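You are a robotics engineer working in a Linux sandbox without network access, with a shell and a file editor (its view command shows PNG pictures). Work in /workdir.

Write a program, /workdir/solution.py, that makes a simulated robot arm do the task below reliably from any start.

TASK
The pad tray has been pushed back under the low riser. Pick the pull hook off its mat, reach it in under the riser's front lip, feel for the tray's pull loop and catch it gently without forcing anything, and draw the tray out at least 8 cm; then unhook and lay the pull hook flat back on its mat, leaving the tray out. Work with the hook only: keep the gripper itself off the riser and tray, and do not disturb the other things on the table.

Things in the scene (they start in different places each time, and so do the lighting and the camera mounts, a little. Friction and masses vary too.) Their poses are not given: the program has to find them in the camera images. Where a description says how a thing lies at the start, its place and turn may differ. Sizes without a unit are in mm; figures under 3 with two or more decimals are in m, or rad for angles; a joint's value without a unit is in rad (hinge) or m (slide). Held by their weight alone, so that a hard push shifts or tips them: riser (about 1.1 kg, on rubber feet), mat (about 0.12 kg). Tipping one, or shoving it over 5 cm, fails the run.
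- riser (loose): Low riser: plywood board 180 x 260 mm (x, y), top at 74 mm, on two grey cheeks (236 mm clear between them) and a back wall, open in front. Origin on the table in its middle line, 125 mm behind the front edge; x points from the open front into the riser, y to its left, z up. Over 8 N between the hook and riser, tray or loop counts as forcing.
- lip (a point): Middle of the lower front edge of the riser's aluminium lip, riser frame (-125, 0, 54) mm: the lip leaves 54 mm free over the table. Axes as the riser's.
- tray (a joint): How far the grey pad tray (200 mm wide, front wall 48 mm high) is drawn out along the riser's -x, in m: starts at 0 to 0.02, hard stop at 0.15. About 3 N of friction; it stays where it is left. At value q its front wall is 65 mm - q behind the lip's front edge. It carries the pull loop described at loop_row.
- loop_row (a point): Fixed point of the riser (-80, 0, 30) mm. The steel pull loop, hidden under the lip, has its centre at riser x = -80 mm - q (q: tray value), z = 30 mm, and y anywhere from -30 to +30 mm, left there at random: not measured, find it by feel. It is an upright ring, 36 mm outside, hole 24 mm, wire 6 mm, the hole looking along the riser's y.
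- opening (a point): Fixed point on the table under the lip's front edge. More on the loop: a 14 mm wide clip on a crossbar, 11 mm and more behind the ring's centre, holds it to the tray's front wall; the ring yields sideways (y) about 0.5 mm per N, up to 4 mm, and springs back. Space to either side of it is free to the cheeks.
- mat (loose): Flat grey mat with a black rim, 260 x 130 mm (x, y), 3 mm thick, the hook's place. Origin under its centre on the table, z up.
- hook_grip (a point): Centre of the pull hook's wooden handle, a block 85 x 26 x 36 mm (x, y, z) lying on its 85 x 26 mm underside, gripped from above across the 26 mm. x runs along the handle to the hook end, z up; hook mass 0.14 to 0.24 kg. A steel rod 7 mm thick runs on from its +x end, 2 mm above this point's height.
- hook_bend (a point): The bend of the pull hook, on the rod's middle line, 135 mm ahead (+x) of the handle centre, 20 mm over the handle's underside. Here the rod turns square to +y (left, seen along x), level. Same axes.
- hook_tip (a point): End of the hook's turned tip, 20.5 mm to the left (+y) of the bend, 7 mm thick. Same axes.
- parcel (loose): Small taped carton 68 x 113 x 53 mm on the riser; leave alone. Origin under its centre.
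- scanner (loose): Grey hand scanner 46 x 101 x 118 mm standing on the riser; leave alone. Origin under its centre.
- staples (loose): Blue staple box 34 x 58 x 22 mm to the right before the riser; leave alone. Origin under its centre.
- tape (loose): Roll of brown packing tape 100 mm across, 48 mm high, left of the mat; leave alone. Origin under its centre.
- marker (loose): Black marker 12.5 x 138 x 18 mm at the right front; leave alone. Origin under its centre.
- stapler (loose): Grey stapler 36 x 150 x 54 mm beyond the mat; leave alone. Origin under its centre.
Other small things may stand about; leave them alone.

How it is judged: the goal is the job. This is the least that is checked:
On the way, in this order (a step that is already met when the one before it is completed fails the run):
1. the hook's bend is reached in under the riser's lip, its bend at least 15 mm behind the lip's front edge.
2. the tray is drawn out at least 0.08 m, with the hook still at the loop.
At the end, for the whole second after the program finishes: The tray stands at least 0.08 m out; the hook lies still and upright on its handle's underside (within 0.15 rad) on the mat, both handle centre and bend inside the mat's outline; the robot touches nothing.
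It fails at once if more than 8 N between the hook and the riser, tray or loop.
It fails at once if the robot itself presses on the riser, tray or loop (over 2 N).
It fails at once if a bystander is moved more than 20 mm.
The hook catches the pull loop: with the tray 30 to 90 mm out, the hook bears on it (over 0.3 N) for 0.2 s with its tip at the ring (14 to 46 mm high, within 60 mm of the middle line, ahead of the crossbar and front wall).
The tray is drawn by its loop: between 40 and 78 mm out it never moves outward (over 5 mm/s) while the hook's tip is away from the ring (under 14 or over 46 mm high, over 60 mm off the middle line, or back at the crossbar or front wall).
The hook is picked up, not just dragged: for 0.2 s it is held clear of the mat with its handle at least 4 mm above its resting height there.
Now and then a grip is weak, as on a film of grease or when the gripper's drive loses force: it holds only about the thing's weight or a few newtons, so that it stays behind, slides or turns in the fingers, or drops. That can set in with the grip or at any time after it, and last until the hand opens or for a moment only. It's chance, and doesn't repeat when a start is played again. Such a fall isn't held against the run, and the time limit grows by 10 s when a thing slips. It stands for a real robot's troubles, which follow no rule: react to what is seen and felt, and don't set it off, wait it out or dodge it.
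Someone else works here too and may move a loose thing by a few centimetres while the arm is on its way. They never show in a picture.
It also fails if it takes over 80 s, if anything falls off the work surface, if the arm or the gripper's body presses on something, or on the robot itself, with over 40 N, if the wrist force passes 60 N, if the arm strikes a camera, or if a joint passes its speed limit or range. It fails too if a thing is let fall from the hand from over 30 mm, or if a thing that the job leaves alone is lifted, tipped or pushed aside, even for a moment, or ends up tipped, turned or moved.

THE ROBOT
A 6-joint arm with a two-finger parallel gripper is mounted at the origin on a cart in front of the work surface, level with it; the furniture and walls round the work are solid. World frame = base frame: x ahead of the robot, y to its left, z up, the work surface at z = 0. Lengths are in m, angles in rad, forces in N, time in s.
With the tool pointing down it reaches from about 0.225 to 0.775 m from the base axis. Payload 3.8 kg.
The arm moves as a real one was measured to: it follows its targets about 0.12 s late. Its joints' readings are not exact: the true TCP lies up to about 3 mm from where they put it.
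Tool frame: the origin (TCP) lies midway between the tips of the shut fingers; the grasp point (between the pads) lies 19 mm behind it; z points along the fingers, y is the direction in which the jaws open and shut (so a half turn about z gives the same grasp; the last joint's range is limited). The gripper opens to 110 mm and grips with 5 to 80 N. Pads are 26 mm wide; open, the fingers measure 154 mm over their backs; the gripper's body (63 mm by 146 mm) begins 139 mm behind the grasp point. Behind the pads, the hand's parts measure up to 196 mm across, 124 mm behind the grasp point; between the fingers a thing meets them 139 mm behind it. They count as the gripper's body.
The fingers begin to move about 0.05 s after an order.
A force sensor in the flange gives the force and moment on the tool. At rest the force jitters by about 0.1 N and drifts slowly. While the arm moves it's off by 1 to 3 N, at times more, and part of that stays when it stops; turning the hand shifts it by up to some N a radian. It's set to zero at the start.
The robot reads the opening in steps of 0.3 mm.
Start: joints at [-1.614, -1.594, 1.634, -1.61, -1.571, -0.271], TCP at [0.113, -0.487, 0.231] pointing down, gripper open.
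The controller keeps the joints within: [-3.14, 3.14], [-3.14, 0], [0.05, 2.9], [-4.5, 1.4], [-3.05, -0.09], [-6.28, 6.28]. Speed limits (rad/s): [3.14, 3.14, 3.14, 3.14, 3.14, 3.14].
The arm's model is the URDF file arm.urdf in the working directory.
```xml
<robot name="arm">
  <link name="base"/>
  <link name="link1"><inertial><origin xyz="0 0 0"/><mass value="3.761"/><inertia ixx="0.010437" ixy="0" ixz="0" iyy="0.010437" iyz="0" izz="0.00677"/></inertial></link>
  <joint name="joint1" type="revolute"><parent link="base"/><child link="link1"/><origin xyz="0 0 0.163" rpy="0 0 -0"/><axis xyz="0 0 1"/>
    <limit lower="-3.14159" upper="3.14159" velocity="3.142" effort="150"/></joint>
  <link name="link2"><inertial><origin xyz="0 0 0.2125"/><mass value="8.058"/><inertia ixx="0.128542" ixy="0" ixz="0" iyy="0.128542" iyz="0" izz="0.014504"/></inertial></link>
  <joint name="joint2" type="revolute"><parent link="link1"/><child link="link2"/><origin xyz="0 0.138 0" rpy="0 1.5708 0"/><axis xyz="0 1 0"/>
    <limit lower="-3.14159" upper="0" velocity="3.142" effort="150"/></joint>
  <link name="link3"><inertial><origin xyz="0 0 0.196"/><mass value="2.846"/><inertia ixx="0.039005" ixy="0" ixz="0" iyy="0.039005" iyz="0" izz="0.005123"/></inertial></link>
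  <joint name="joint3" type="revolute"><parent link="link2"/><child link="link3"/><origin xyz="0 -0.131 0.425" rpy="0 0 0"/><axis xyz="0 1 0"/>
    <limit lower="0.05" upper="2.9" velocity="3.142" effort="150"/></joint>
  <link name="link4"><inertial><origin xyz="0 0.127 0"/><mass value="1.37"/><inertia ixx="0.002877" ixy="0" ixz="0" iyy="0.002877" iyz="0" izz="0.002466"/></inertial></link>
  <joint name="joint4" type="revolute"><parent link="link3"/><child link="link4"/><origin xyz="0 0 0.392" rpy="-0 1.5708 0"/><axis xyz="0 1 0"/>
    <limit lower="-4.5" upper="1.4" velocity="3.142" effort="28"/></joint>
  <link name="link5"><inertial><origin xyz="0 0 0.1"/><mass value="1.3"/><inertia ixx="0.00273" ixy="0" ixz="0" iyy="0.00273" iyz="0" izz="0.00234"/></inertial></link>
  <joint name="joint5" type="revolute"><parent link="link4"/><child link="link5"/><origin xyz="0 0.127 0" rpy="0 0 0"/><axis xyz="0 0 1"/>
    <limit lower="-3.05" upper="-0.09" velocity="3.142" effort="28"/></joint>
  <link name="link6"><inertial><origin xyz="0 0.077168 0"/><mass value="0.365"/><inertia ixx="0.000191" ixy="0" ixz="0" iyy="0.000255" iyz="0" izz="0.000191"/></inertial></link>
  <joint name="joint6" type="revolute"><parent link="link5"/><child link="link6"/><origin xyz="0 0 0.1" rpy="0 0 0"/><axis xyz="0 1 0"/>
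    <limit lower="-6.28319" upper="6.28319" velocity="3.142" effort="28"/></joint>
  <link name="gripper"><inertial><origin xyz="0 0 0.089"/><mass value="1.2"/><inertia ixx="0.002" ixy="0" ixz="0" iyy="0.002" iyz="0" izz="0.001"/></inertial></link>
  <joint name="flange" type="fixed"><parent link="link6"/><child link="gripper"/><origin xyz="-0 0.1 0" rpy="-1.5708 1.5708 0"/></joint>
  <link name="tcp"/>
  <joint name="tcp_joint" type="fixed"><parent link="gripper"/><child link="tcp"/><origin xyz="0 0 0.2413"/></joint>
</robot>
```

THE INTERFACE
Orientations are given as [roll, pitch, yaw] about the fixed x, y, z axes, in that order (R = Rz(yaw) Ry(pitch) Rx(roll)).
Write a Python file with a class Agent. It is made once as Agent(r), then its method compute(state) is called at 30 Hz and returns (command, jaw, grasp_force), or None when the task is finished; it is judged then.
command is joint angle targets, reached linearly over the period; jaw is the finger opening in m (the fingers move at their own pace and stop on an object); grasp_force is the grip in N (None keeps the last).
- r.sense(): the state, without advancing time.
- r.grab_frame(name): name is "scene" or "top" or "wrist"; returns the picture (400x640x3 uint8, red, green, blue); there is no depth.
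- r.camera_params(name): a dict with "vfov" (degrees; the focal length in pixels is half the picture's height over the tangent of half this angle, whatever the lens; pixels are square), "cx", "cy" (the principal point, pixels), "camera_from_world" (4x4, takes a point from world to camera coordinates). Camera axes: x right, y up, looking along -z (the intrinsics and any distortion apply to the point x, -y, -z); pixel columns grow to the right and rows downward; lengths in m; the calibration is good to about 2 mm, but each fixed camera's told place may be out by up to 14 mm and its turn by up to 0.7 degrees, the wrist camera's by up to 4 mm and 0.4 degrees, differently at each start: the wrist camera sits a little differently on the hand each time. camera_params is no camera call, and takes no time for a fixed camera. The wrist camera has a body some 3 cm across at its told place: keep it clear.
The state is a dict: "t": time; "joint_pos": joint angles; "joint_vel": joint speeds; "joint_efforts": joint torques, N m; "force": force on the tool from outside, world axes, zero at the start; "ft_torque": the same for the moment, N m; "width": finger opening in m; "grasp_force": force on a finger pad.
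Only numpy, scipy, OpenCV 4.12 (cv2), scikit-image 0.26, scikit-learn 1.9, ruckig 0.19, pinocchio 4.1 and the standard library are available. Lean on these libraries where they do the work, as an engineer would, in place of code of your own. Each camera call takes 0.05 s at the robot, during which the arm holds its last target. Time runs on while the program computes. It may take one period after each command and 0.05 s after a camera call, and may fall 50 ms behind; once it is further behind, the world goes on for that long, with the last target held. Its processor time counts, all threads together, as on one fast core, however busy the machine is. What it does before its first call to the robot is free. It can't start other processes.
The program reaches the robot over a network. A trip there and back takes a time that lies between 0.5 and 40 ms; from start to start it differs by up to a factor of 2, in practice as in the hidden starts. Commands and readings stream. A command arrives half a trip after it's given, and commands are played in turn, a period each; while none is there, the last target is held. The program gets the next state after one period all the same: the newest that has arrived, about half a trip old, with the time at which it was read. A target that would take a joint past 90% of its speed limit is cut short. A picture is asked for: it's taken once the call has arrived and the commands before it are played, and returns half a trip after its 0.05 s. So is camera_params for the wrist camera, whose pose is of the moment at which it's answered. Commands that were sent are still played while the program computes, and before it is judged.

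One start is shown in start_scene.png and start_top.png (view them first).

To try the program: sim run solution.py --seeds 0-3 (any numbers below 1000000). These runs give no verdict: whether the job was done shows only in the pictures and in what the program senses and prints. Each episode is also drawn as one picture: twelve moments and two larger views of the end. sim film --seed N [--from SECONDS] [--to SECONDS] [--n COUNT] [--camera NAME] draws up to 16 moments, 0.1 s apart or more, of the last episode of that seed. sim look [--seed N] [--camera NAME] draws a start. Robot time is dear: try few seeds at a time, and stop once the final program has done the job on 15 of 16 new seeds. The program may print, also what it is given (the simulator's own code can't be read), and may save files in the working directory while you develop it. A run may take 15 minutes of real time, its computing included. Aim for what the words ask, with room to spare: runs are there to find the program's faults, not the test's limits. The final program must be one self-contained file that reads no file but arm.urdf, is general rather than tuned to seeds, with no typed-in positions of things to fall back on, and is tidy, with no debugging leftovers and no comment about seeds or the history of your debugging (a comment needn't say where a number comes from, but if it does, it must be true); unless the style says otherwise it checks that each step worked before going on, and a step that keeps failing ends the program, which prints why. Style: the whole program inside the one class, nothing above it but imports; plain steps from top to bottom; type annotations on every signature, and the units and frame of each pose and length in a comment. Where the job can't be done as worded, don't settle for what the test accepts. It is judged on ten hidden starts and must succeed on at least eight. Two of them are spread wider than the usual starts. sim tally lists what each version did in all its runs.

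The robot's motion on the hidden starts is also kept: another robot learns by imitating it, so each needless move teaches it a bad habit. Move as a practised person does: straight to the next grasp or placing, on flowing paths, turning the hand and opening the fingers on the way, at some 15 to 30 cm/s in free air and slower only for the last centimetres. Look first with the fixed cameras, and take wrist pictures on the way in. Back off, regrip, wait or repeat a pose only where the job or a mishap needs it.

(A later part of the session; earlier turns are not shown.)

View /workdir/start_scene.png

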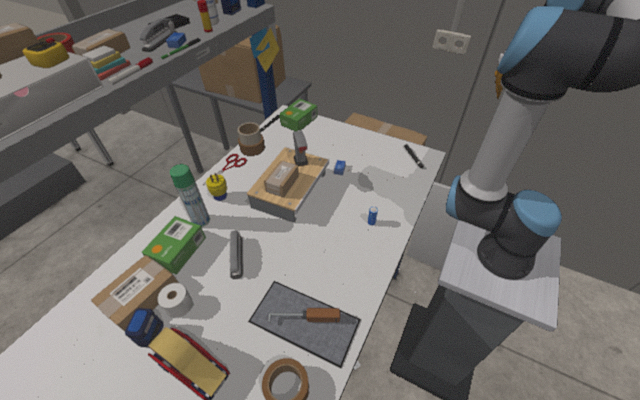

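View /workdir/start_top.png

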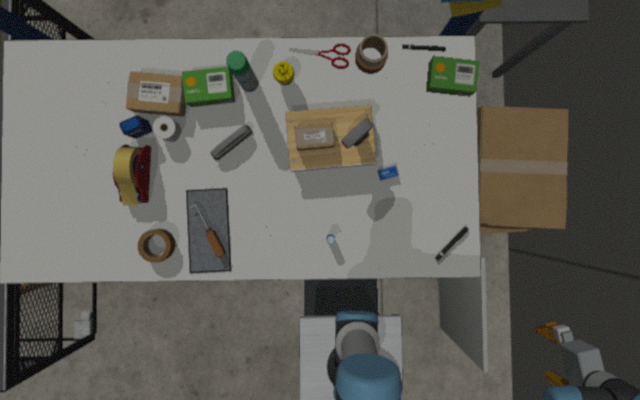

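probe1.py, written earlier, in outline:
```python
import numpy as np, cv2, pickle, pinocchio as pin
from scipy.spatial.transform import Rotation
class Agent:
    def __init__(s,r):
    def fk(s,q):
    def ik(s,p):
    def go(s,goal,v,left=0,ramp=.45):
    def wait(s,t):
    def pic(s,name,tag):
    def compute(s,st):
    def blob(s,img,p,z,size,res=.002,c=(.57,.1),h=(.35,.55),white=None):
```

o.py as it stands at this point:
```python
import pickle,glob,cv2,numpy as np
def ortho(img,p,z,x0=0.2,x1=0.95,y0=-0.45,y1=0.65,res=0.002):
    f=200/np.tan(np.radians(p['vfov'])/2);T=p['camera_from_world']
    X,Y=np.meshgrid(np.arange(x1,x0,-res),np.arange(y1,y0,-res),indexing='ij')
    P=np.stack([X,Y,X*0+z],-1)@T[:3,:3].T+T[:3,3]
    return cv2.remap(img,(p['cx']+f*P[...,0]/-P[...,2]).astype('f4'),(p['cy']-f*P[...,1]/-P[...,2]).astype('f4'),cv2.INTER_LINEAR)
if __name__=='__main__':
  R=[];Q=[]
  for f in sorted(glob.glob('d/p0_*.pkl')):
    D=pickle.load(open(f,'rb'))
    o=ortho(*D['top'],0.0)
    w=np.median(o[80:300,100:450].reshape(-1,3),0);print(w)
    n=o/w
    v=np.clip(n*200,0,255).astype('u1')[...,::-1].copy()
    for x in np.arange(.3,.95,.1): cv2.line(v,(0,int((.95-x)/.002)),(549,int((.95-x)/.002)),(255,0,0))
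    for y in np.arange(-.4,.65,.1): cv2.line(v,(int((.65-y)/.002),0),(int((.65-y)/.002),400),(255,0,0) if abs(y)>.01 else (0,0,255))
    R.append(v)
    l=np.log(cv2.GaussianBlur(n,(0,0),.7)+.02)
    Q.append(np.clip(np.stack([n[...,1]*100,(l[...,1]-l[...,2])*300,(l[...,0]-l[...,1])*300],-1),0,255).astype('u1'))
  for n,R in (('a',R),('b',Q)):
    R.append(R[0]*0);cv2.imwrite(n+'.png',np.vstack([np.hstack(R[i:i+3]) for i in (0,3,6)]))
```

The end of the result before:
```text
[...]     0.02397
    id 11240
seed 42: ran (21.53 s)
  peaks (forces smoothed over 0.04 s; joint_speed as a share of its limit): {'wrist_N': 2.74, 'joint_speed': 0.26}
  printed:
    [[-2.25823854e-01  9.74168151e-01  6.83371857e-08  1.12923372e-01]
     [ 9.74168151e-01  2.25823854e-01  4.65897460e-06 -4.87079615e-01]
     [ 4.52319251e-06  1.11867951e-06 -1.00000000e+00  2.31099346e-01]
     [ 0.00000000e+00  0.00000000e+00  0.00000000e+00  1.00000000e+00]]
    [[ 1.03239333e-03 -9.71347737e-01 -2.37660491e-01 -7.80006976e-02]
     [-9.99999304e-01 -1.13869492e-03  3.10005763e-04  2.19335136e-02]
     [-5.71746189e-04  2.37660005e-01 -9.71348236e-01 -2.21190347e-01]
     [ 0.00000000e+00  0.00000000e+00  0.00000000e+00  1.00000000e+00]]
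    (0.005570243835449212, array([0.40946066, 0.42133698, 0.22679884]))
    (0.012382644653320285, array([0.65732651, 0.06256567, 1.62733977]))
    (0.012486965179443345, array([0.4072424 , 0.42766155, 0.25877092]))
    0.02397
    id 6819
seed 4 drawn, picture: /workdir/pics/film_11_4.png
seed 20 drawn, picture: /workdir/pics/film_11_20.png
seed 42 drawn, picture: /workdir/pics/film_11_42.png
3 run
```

```bash
cd /workdir; cat > v.py <<'E'
import pickle,cv2,numpy as np,sys
def plot(t,Ys,names,W=1800,H=220):
    out=[]
    for Y,n in zip(Ys,names):
        Y=np.array(Y).reshape(len(t),-1);im=np.full((H,W,3),255,'u1');lo,hi=Y.min(),Y.max()+1e-9
        X=((t-t[0])/(t[-1]-t[0])*(W-60)+55)
        for k in range(int(t[0])+1,int(t[-1])+1):
            x=int((k-t[0])/(t[-1]-t[0])*(W-60)+55);cv2.line(im,(x,0),(x,H),(220,220,220));cv2.putText(im,str(k),(x,H-2),0,.4,(0,0,0))
        for v in np.linspace(lo,hi,6):
            y=int(H-15-(v-lo)/(hi-lo)*(H-25));cv2.line(im,(55,y),(W,y),(220,220,220));cv2.putText(im,'%.3g'%v,(0,y+4),0,.4,(0,0,0))
        for j in range(Y.shape[1]):
            cv2.polylines(im,[np.c_[X,H-15-(Y[:,j]-lo)/(hi-lo)*(H-25)].astype('i4')],0,[(0,0,255),(0,150,0),(255,0,0),(0,0,0),(200,0,200),(0,150,200)][j],1,cv2.LINE_AA)
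        cv2.putText(im,n,(70,15),0,.5,(0,0,0));out.append(im)
    return np.vstack(out)
if __name__=='__main__':
  R=[];G=[]
  for i in (7548,11240,6819):
    log,pics=pickle.load(open(f'd/p1_{i}.pkl','rb'))
    R.append(np.vstack([p['img'][...,::-1] for p in pics if p['name']=='wrist' and p['tag'] in('hover','low','lifted','riser','pitch')]))
    print([(round(p['s0']['t'],3),round(p['s1']['t'],3)) for p in pics])
    t=np.array([l[1]['t'] for l in log])
    G.append(plot(t,[[l[1]['force'] for l in log],[l[1]['ft_torque'] for l in log],[l[2][:3]-l[3][:3,3] for l in log]],['F','M','err'],H=190))
  cv2.imwrite('a.png',np.hstack(R));cv2.imwrite('b.png',np.vstack(G))
E
python v.py
```

View /workdir/a.png

View /workdir/b.png

```text
[(0.017, 0.1), (0.1, 0.175), (3.942, 4.025), (5.225, 5.308), (6.575, 6.65), (7.683, 7.767), (9.3, 9.383), (9.417, 9.492), (11.558, 11.642), (11.675, 11.758), (11.758, 11.842), (14.508, 14.592), (19.425, 19.508)]
[(0.017, 0.092), (0.092, 0.175), (4.242, 4.325), (5.525, 5.608), (6.875, 6.958), (7.992, 8.075), (9.608, 9.692), (9.725, 9.8), (12.767, 12.85), (12.875, 12.958), (12.958, 13.033), (15.7, 15.783), (20.608, 20.692)]
[(0.017, 0.092), (0.092, 0.167), (4.233, 4.308), (5.5, 5.575), (6.833, 6.908), (7.933, 8.008), (9.533, 9.608), (9.633, 9.708), (12.308, 12.383), (12.408, 12.483), (12.483, 12.558), (15.225, 15.3), (20.125, 20.2)]
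```

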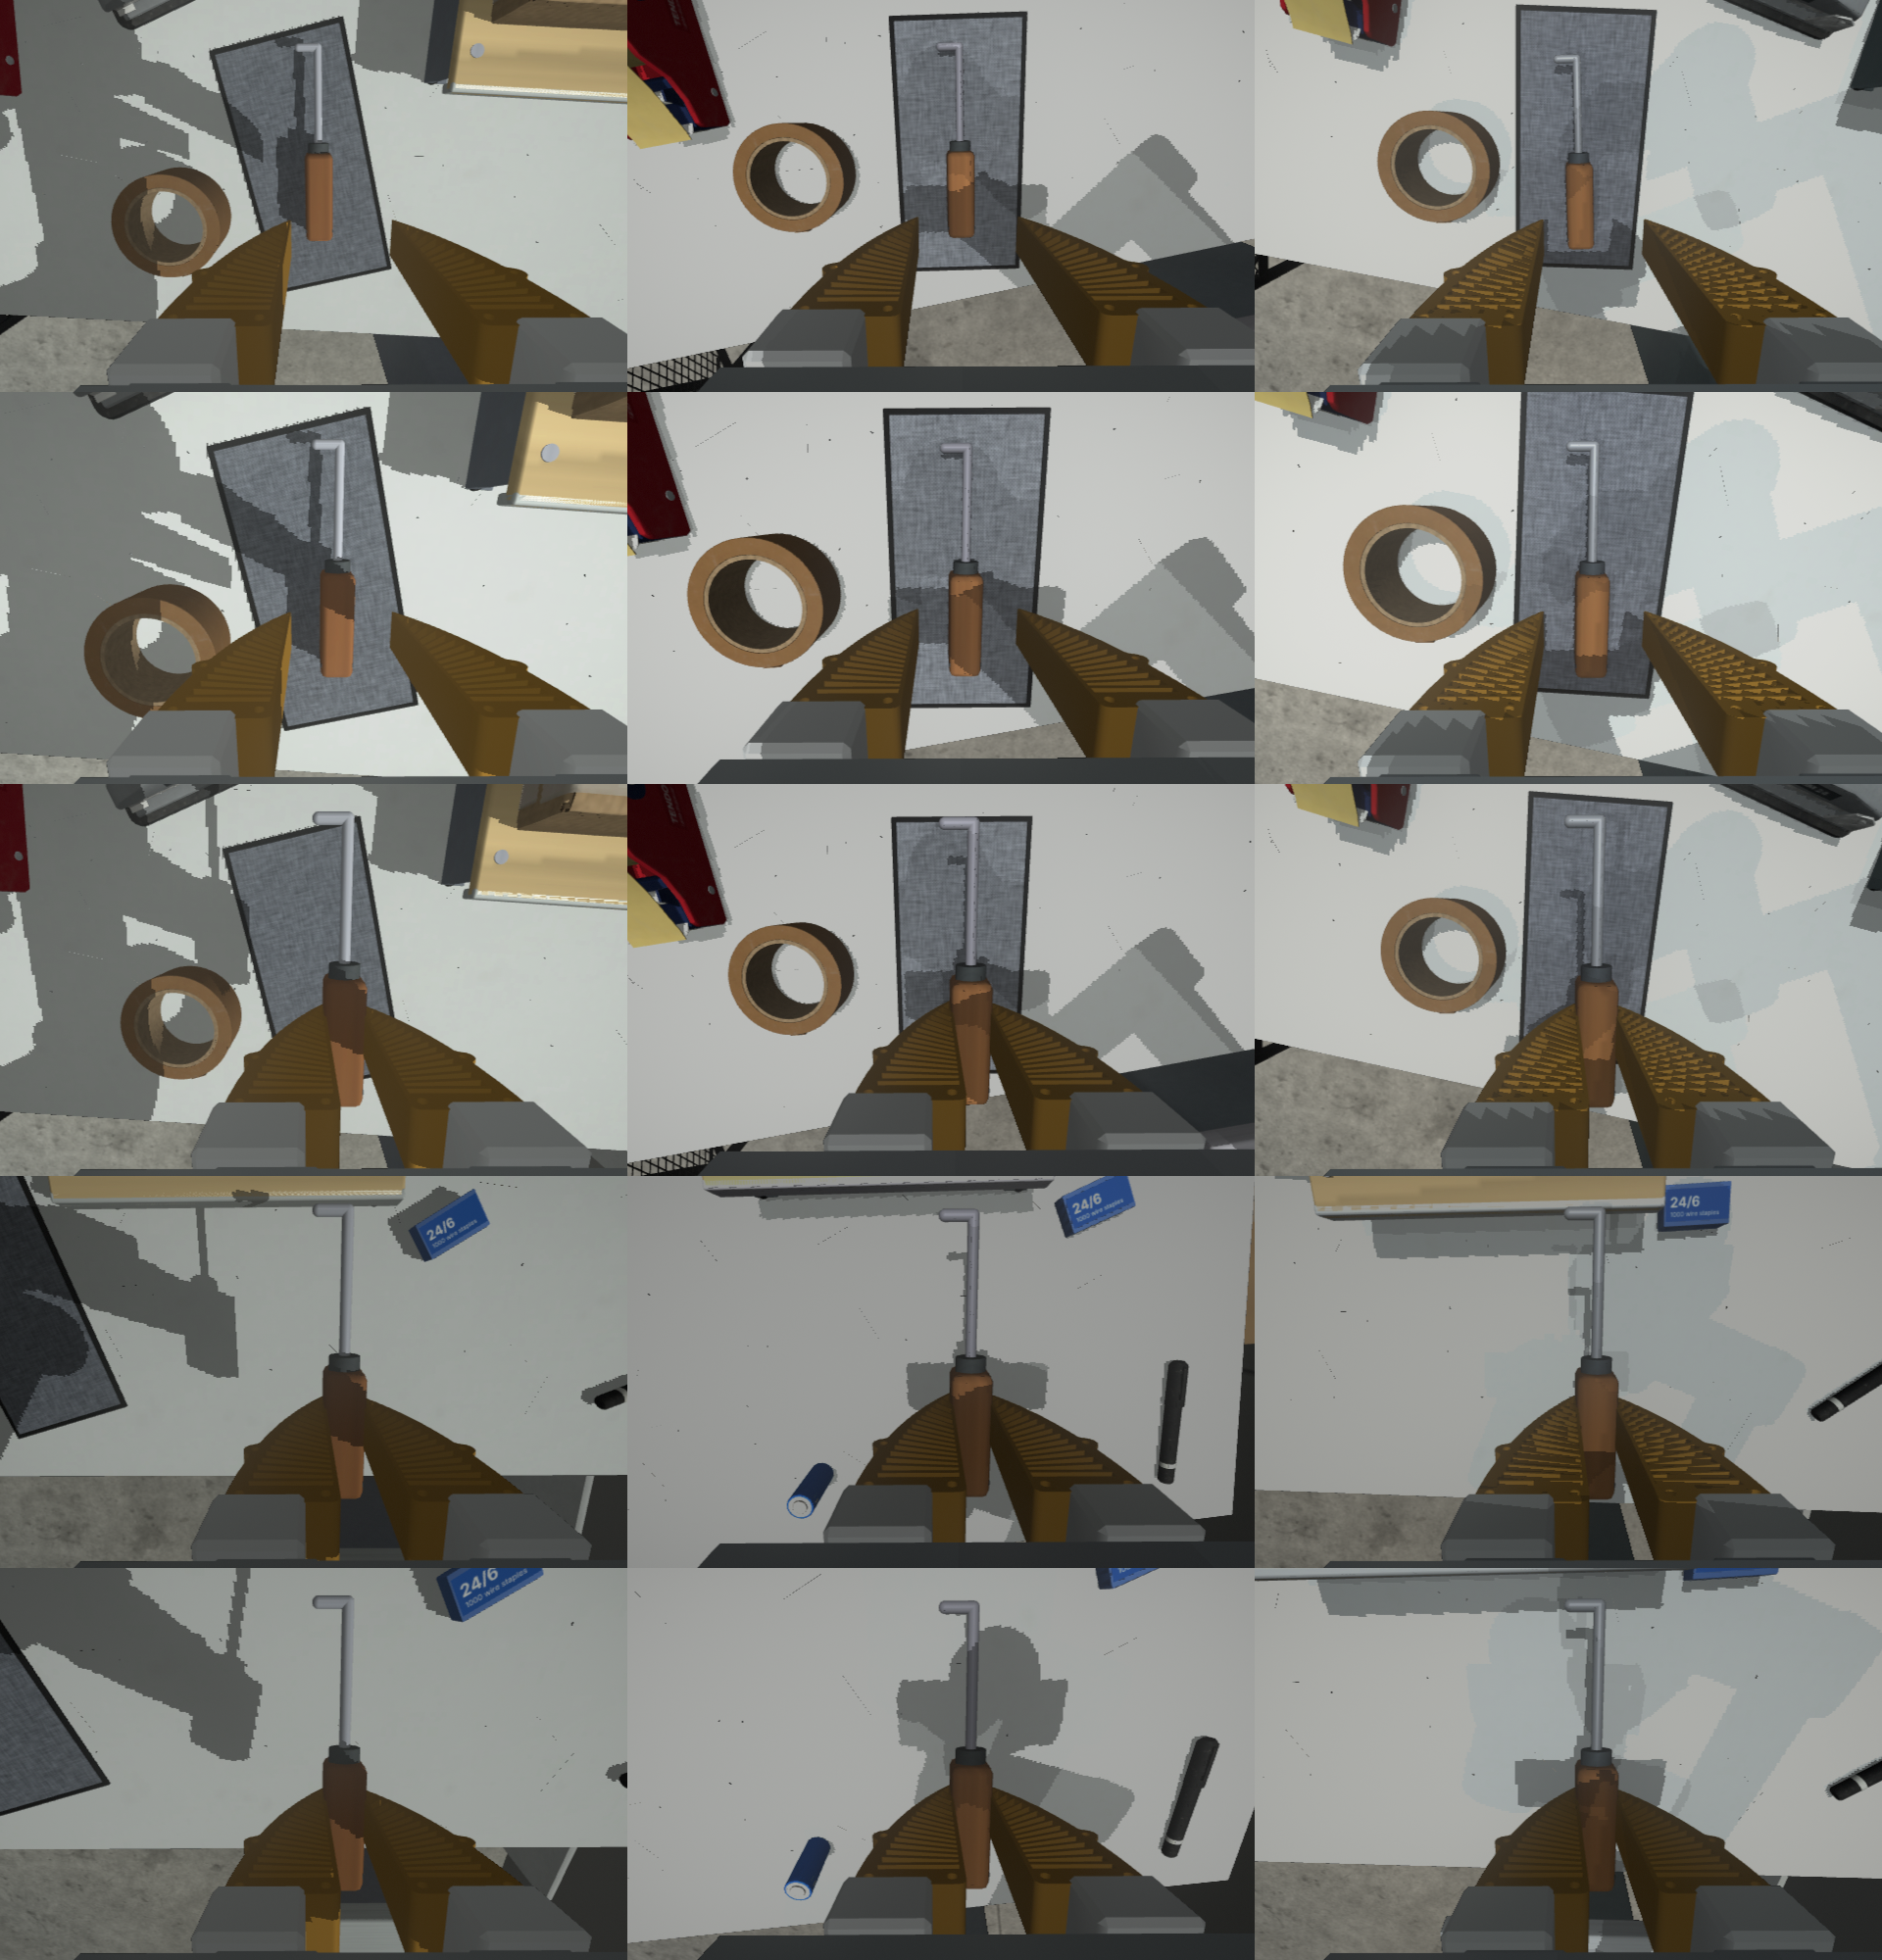

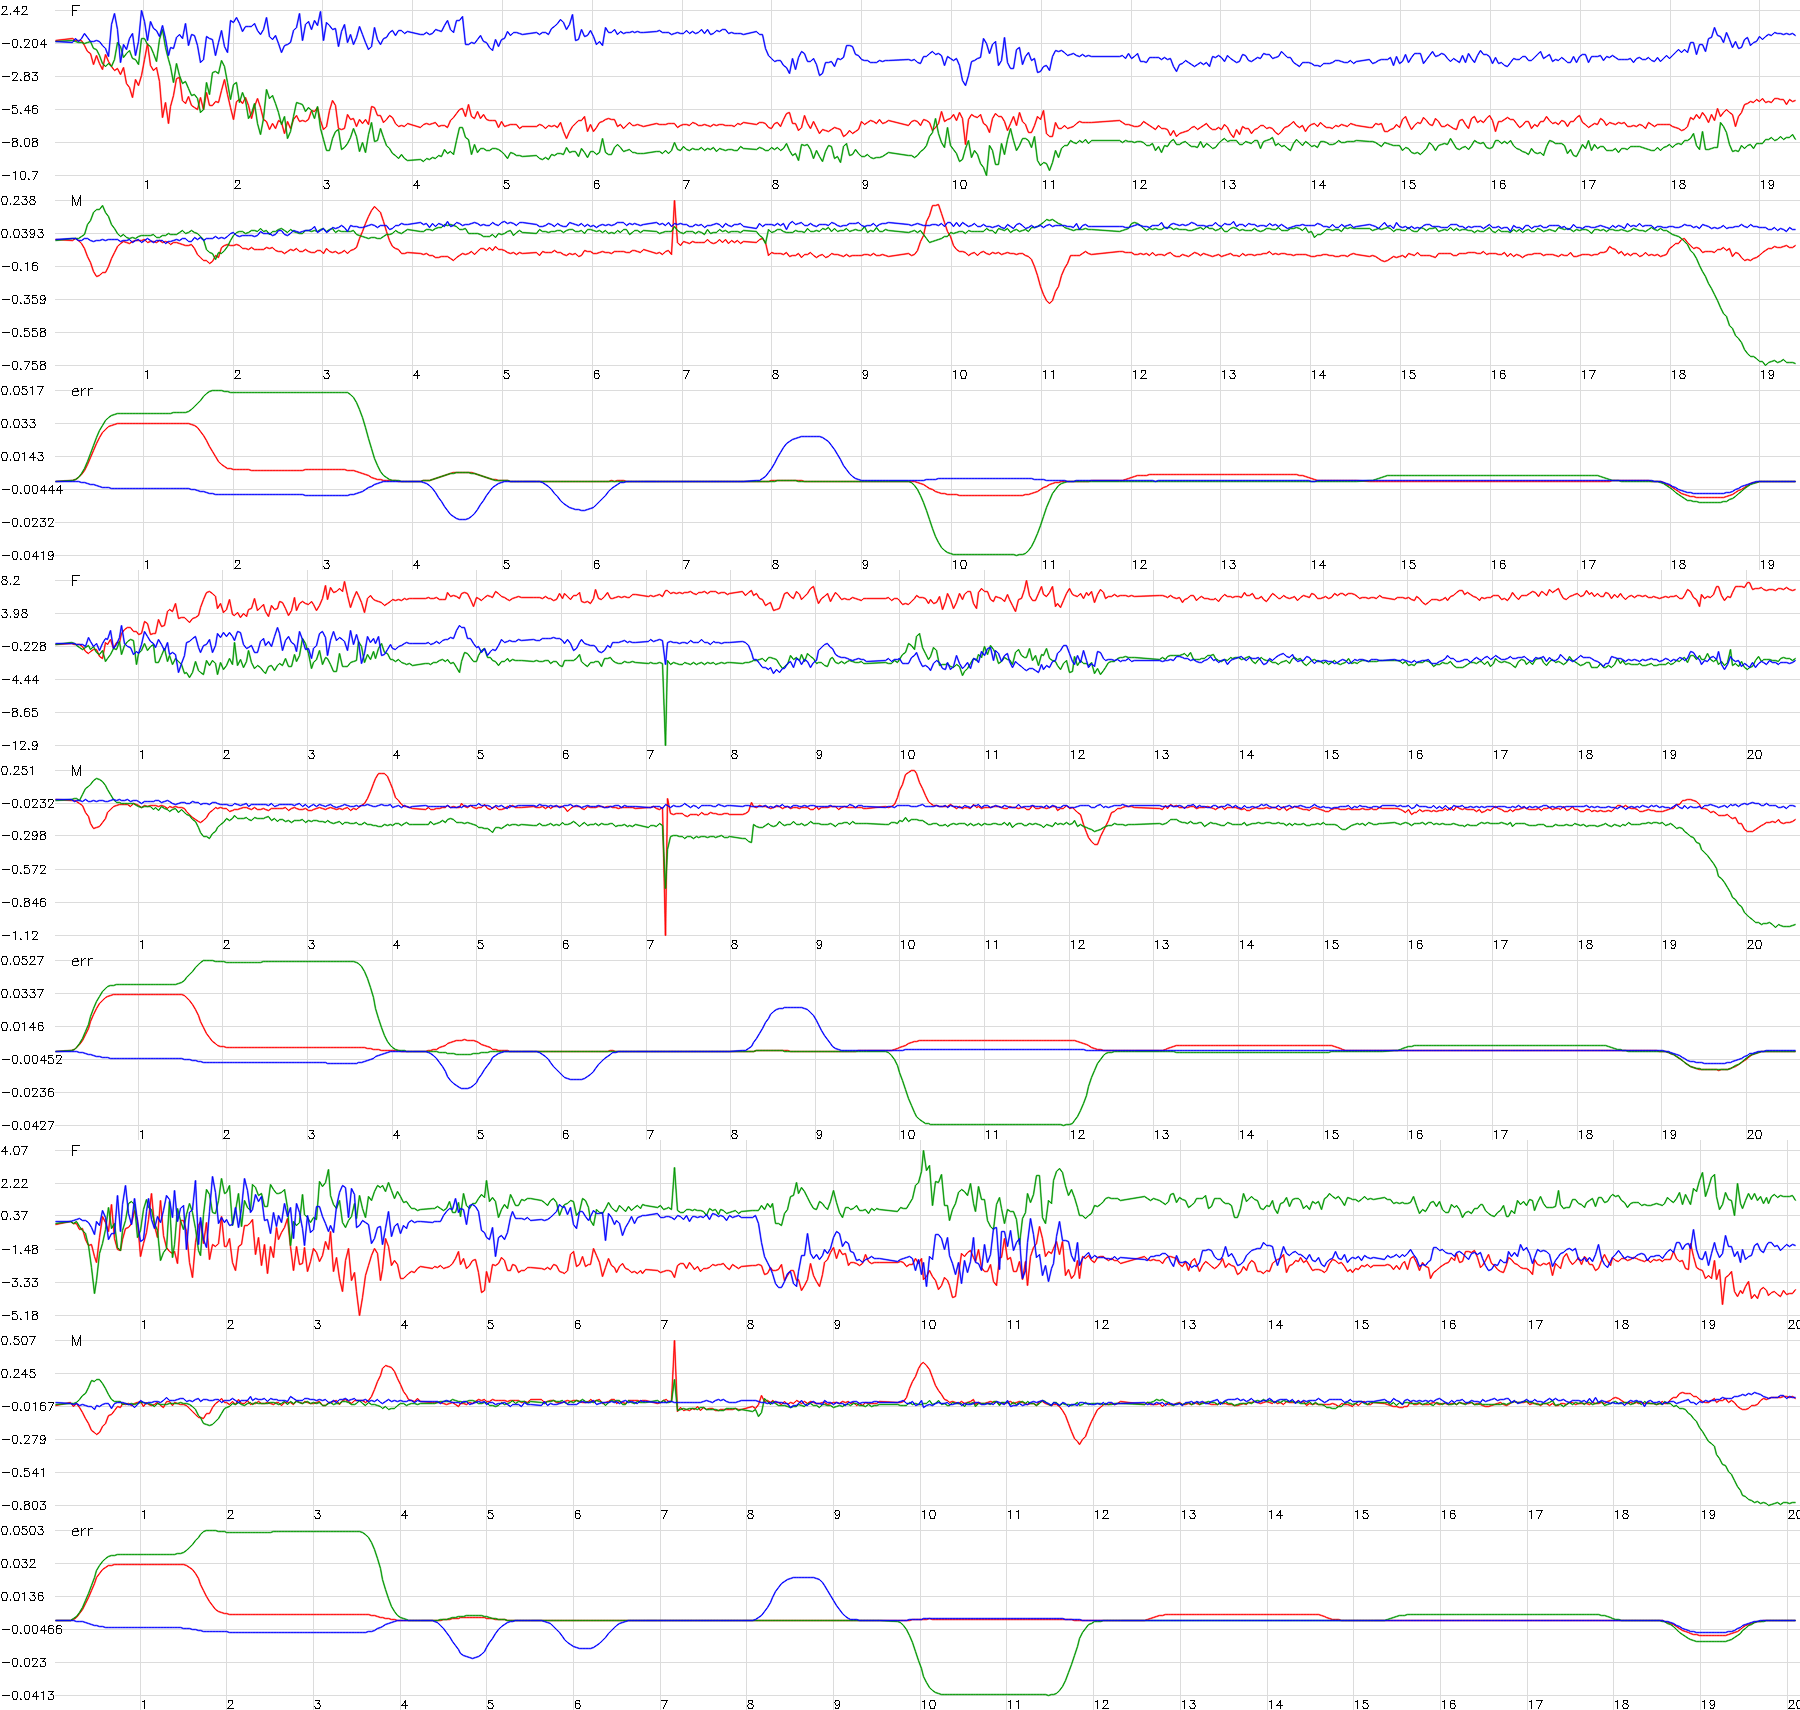

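```bash
cd /workdir; cat > c2.py <<'E'
import pickle,glob,cv2,numpy as np
from probe1 import Agent
import io,contextlib
A=Agent.__new__(Agent)
D=pickle.load(open('d/p0_30287.pkl','rb'));p=D['top'][1]
f=200/np.tan(np.radians(p['vfov'])/2);T=np.linalg.inv(p['camera_from_world'])
out=[]
for s in range(48):
    img=cv2.imread(f'lk/top_{s}.png')[...,::-1].copy()
    with contextlib.redirect_stdout(io.StringIO()): R=A.blob(img,p,.074,(.26,.18))
    R[2]=(R[2]+np.pi)%np.pi-np.pi/2
    l=np.log(cv2.GaussianBlur(img.astype('f4'),(0,0),2)+4);b=(l[...,2]-l[...,0])[215:270,310:365];b=b-np.median(b)
    v,u=np.unravel_index(b.argmax(),b.shape)
    d=T[:3,:3]@[(u+310-p['cx'])/f,-(v+215-p['cy'])/f,-1];P=T[:3,3]+d*(.05-T[2,3])/d[2]
    c,sn=np.cos(R[2]),np.sin(R[2]);e=P[:2]-R[:2]
    out.append((s,b.max(),(e@[c,sn]+.09)*1e3,e@[-sn,c]*1e3,R[0]-.09,R[1],np.degrees(R[2])))
np.set_printoptions(suppress=True,precision=2);o=np.array(out);print(o[np.argsort(-o[:,2])])
log,pics=pickle.load(open('d/p1_11240.pkl','rb'))
P=[x for x in pics if x['name']=='wrist']
a=[cv2.resize(x['img'][0:130,40:500,::-1],None,fx=4,fy=4,interpolation=cv2.INTER_CUBIC) for x in P if x['tag']=='riser2']
for i in (7548,6819):
  a+=[cv2.resize(x['img'][0:100,20:480,::-1],None,fx=4,fy=4,interpolation=cv2.INTER_CUBIC) for x in pickle.load(open(f'd/p1_{i}.pkl','rb'))[1] if x['tag']=='riser2']
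cv2.imwrite('a.png',np.vstack(a))
cv2.imwrite('b.png',np.hstack([cv2.resize(x['img'][20:360,270:420,::-1],None,fx=3,fy=3,interpolation=cv2.INTER_CUBIC) for x in P if x['tag'] in('low','at','closed','riser')]))
def ray(x,uv):
    p=x['p'];f=200/np.tan(np.radians(p['vfov'])/2);T=np.linalg.inv(p['camera_from_world']);d=T[:3,:3]@[(uv[0]-p['cx'])/f,-(uv[1]-p['cy'])/f,-1];return T[:3,3],d
x=[x for x in P if x['tag']=='riser'][0]
o,d=ray(x,(199,304));B=o+d*-o[2]/d[2];print(B)
o,d=ray(x,(175,336))
for z in (.04,.05,.06,.07): print(z,o+d*(z-o[2])/d[2])
E
python c2.py
```

View /workdir/a.png

View /workdir/b.png

```text
[[  33.      0.    -42.63  -43.28    0.54    0.04   -3.65]
 [  20.      0.01  -70.95   -4.28    0.55    0.14    1.59]
 [  44.      0.15 -131.49  233.74    0.59   -0.13    8.65]
 [  11.      0.14 -133.34  131.96    0.51   -0.09   -8.75]
 [  37.      0.13 -139.51   85.02    0.55   -0.      1.91]
 [  34.      0.08 -140.02   64.43    0.58    0.03    4.16]
 [  43.      0.12 -142.57  110.23    0.59   -0.01    6.84]
 [  19.      0.11 -145.73   81.2     0.56   -0.02   -6.48]
 [  45.      0.14 -145.89  116.05    0.57   -0.      5.96]
 [  32.      0.14 -150.7   118.73    0.56   -0.04   -2.86]
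 [   7.      0.17 -151.04  -90.79    0.59    0.17   -3.81]
 [  17.      0.15 -162.36  183.14    0.59   -0.12   -1.22]
 [  26.      0.12 -166.69   -6.06    0.58    0.1     3.69]
 [  27.      0.12 -167.13  174.9     0.59   -0.09   -4.24]
 [  14.      0.13 -167.97  218.45    0.6    -0.1     7.77]
 [  41.      0.1  -172.76  -29.74    0.57    0.14    5.19]
 [  13.      0.   -173.24  -65.28    0.6     0.08   -3.18]
 [  29.      0.14 -174.01   44.21    0.58    0.01   -4.17]
 [  38.      0.1  -174.05  122.87    0.58   -0.06    2.29]
 [  35.      0.1  -174.08  178.14    0.61   -0.07    7.25]
 [   6.      0.   -182.17   16.42    0.55    0.05   -3.67]
 [  16.      0.12 -187.41  238.99    0.64   -0.1    -2.66]
 [  25.      0.13 -190.76   27.56    0.62    0.05   -2.79]
 [   5.      0.1  -192.86  120.85    0.61   -0.05   -2.83]
 [  12.      0.12 -193.88   87.47    0.6    -0.03   -7.43]
 [   3.      0.1  -197.77   37.99    0.63    0.04    2.16]
 [  15.      0.09 -197.86 -108.99    0.63    0.14   -7.67]
 [   8.      0.08 -198.93  140.25    0.63   -0.03    6.12]
 [  18.      0.12 -199.19   23.6     0.62    0.     -6.88]
 [   1.      0.14 -202.89   87.55    0.65    0.05    8.53]
 [  31.      0.11 -208.46   86.72    0.62    0.     -1.06]
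 [  23.      0.18 -211.6    37.8     0.63    0.03   -8.  ]
 [  46.      0.11 -215.46   47.43    0.65    0.04    3.01]
 [  30.      0.08 -215.5   123.93    0.65   -0.04    0.  ]
 [   0.      0.12 -215.52  -49.36    0.63    0.07   -8.88]
 [  10.      0.13 -219.15   21.59    0.65    0.05   -4.57]
 [  36.      0.09 -220.36   49.57    0.62    0.01   -1.61]
 [  40.      0.09 -222.43   44.87    0.63   -0.03   -8.91]
 [  42.      0.01 -223.97  -86.35    0.56    0.09    1.55]
 [  22.      0.11 -224.05   26.46    0.63    0.06    1.68]
 [  47.      0.13 -226.53   35.93    0.65   -0.01   -5.44]
 [   2.      0.09 -226.6    -0.61    0.65    0.03   -5.71]
 [  24.      0.   -228.24  -43.68    0.57    0.04    0.  ]
 [  21.      0.12 -230.36  117.72    0.61   -0.07   -8.75]
 [  39.      0.11 -232.37   77.37    0.67   -0.03   -2.68]
 [   9.      0.1  -235.36  103.18    0.65   -0.02    4.4 ]
 [  28.      0.11 -263.67   15.68    0.66    0.04   -6.71]
 [   4.      0.13 -267.75  101.24    0.66   -0.05   -5.57]]
[0.39 0.05 0.  ]
0.04 [0.38 0.07 0.04]
0.05 [0.39 0.06 0.05]
0.06 [0.39 0.06 0.06]
0.07 [0.4  0.05 0.07]
```

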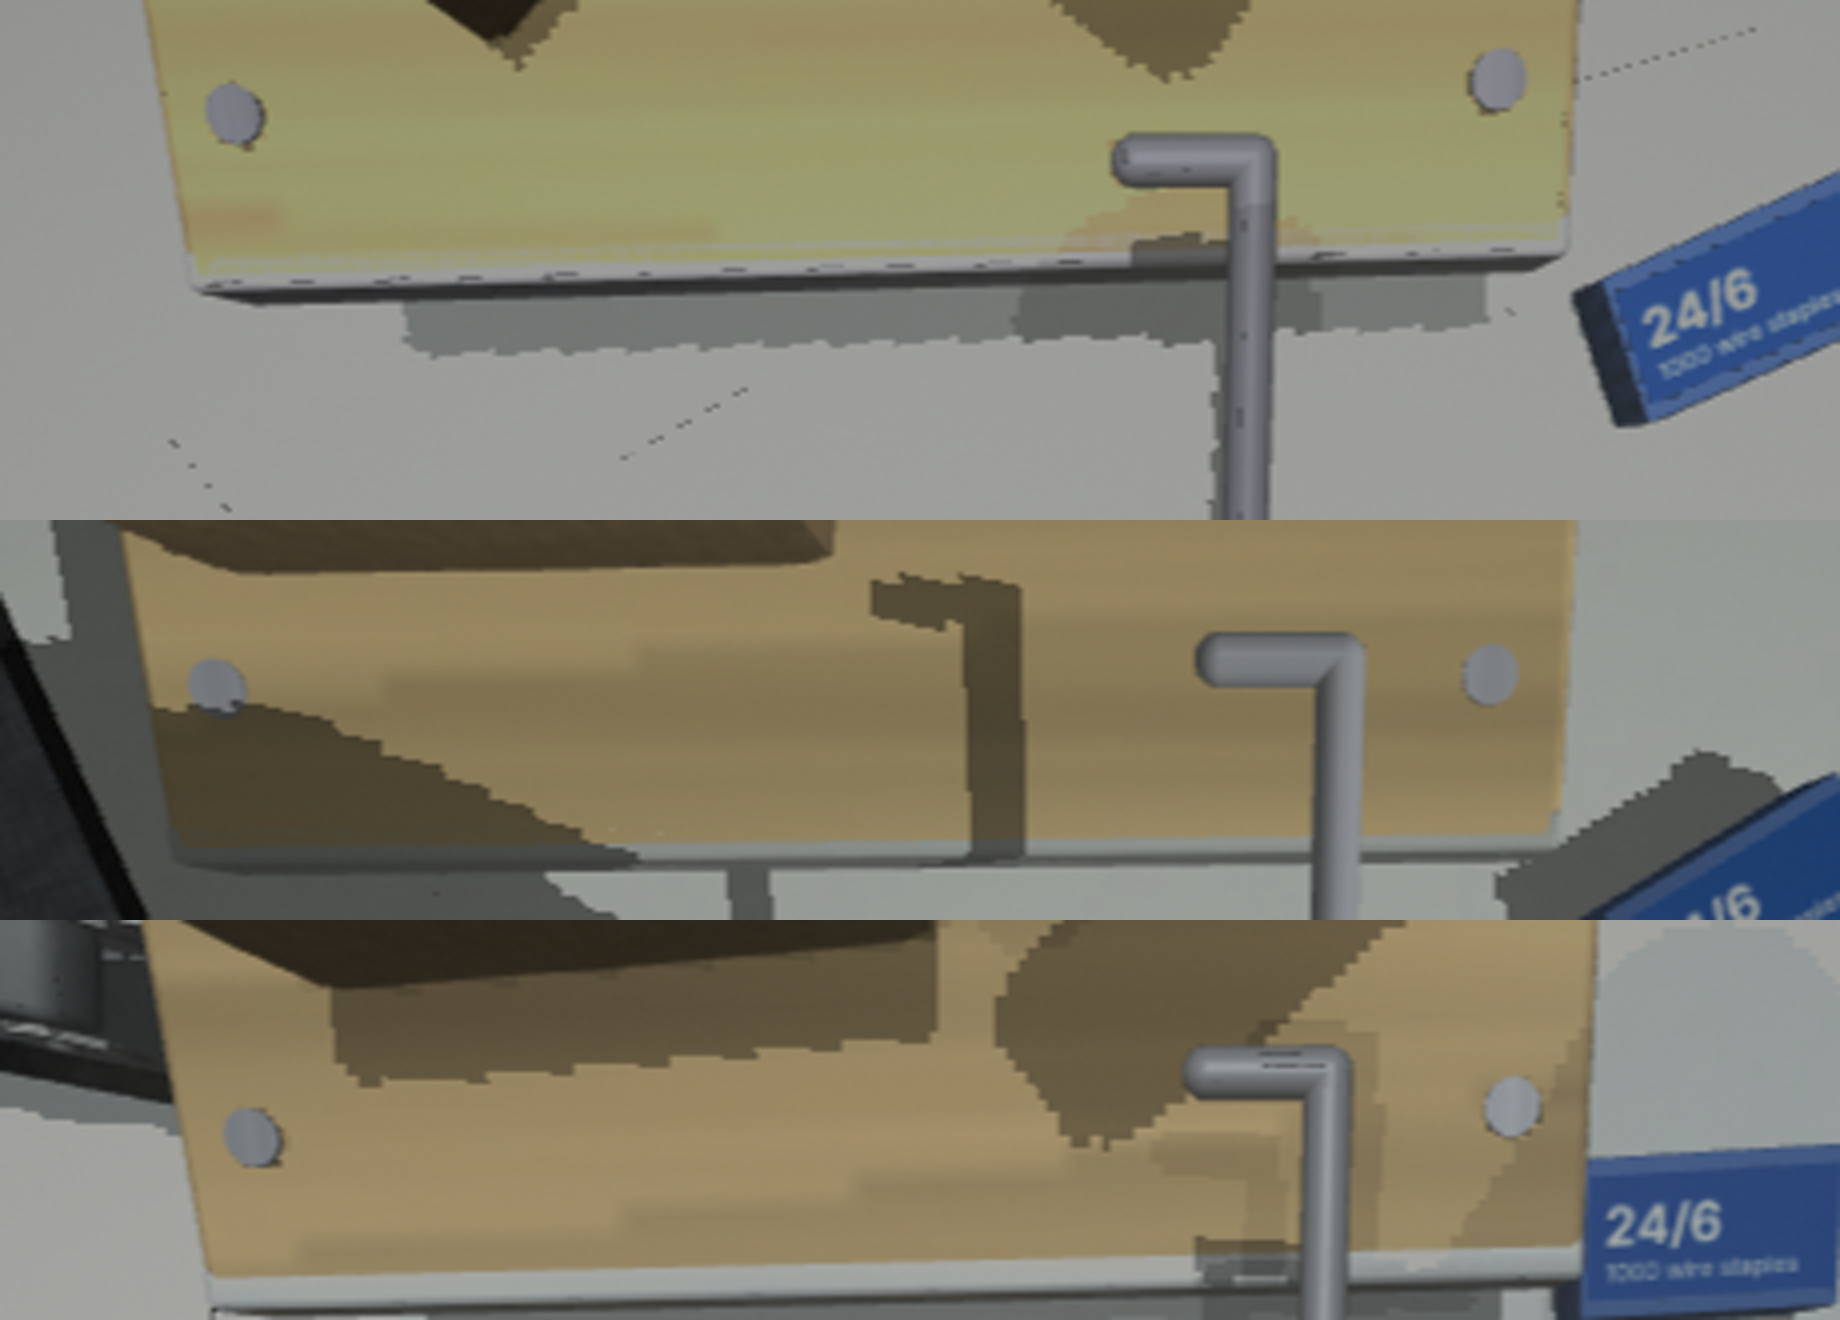

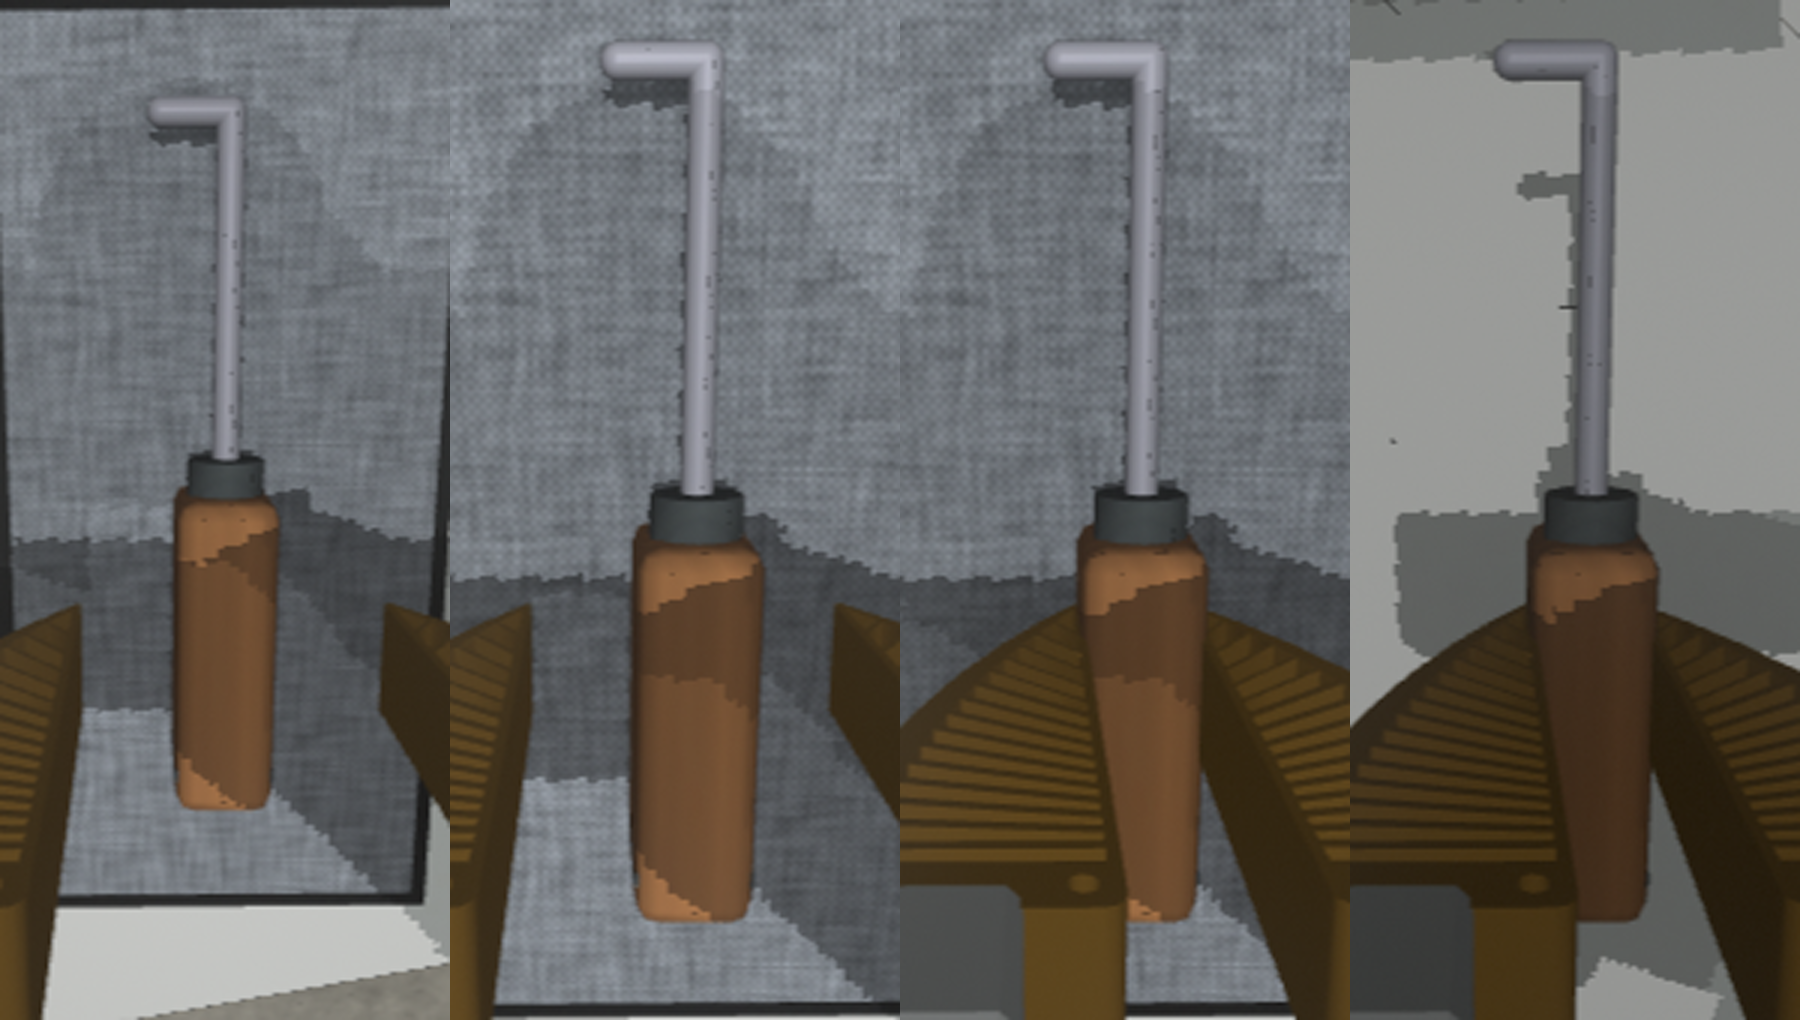

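```bash
cd /workdir; cat > c3.py <<'E'
import pickle,cv2,numpy as np
from o import ortho
from scipy.optimize import least_squares
np.set_printoptions(suppress=True,precision=4)
log,pics=pickle.load(open('d/p1_11240.pkl','rb'))
P={x['tag']:x for x in pics if x['name']=='wrist'}
def ray(x,uv,z):
    p=x['p'];f=200/np.tan(np.radians(p['vfov'])/2);T=np.linalg.inv(p['camera_from_world']);d=T[:3,:3]@[(uv[0]-p['cx'])/f,-(uv[1]-p['cy'])/f,-1];return T[:3,3]+d*(z-T[2,3])/d[2]
rows=[]
for t in ('riser','pitch'):
    rows.append(np.hstack([cv2.resize(ortho(P[t]['img'],P[t]['p'],z,.36,.43,.01,.10,.0005)[...,::-1],None,fx=2,fy=2) for z in (0,.045,.05,.055,.06)]))
a=np.vstack(rows)
for k in range(0,a.shape[1],20): a[::4,k]=(0,0,255)
for k in range(0,a.shape[0],20): a[k,::4]=(0,0,255)
cv2.imwrite('a.png',a)
for i in (7548,6819,11240):
    x=[x for x in pickle.load(open(f'd/p1_{i}.pkl','rb'))[1] if x['tag']=='riser2'][0]
    c=x['img'][:,200].astype(int)
    print(i)
    for v in range(66,98): 
        if np.abs(c[v]-c[v-1]).max()>3: print(v,c[v],ray(x,(200,v),.074)[0].round(4),ray(x,(200,v),.054)[0].round(4))
    x=[x for x in pickle.load(open(f'd/p1_{i}.pkl','rb'))[1] if x['tag']=='closed'][0]
    print([x['img'][v,u] for v,u in((230,355),(300,357),(270,300),(270,400),(195,352),(100,100))])
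E
python c3.py
```

View /workdir/a.png

```text
7548
80 [142 132 107] 0.5367 0.539
81 [134 139 135] 0.536 0.5382
83 [128 133 128] 0.5346 0.5367
84 [113 117 112] 0.5339 0.5359
85 [83 86 82] 0.5331 0.5352
87 [106 109 105] 0.5317 0.5336
88 [150 155 150] 0.531 0.5329
[array([83, 59, 40], dtype=uint8), array([145, 100,  64], dtype=uint8), array([91, 70, 34], dtype=uint8), array([92, 70, 34], dtype=uint8), array([80, 86, 86], dtype=uint8), array([117, 122, 118], dtype=uint8)]
6819
85 [151 135 102] 0.5644 0.5662
86 [157 151 133] 0.5637 0.5654
87 [163 166 161] 0.563 0.5646
92 [153 158 157] 0.5594 0.5608
93 [131 135 135] 0.5587 0.56
94 [101 104 102] 0.558 0.5592
95 [65 65 61] 0.5573 0.5585
96 [69 70 67] 0.5565 0.5577
97 [103 106 104] 0.5558 0.5569
[array([131,  92,  58], dtype=uint8), array([87, 62, 38], dtype=uint8), array([82, 64, 33], dtype=uint8), array([83, 65, 32], dtype=uint8), array([73, 79, 84], dtype=uint8), array([216, 217, 212], dtype=uint8)]
11240
66 [155 157 155] 0.6621 0.666
67 [151 152 150] 0.6614 0.6653
68 [103 104 106] 0.6607 0.6645
69 [120 120 123] 0.66 0.6638
70 [52 53 53] 0.6594 0.6631
71 [49 49 51] 0.6587 0.6623
73 [59 60 59] 0.6573 0.6609
74 [115 118 116] 0.6566 0.6601
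87 [120 123 121] 0.6477 0.6505
88 [156 158 155] 0.647 0.6497
[array([87, 61, 39], dtype=uint8), array([111,  77,  48], dtype=uint8), array([80, 61, 28], dtype=uint8), array([62, 46, 21], dtype=uint8), array([67, 72, 73], dtype=uint8), array([196, 198, 195], dtype=uint8)]
```

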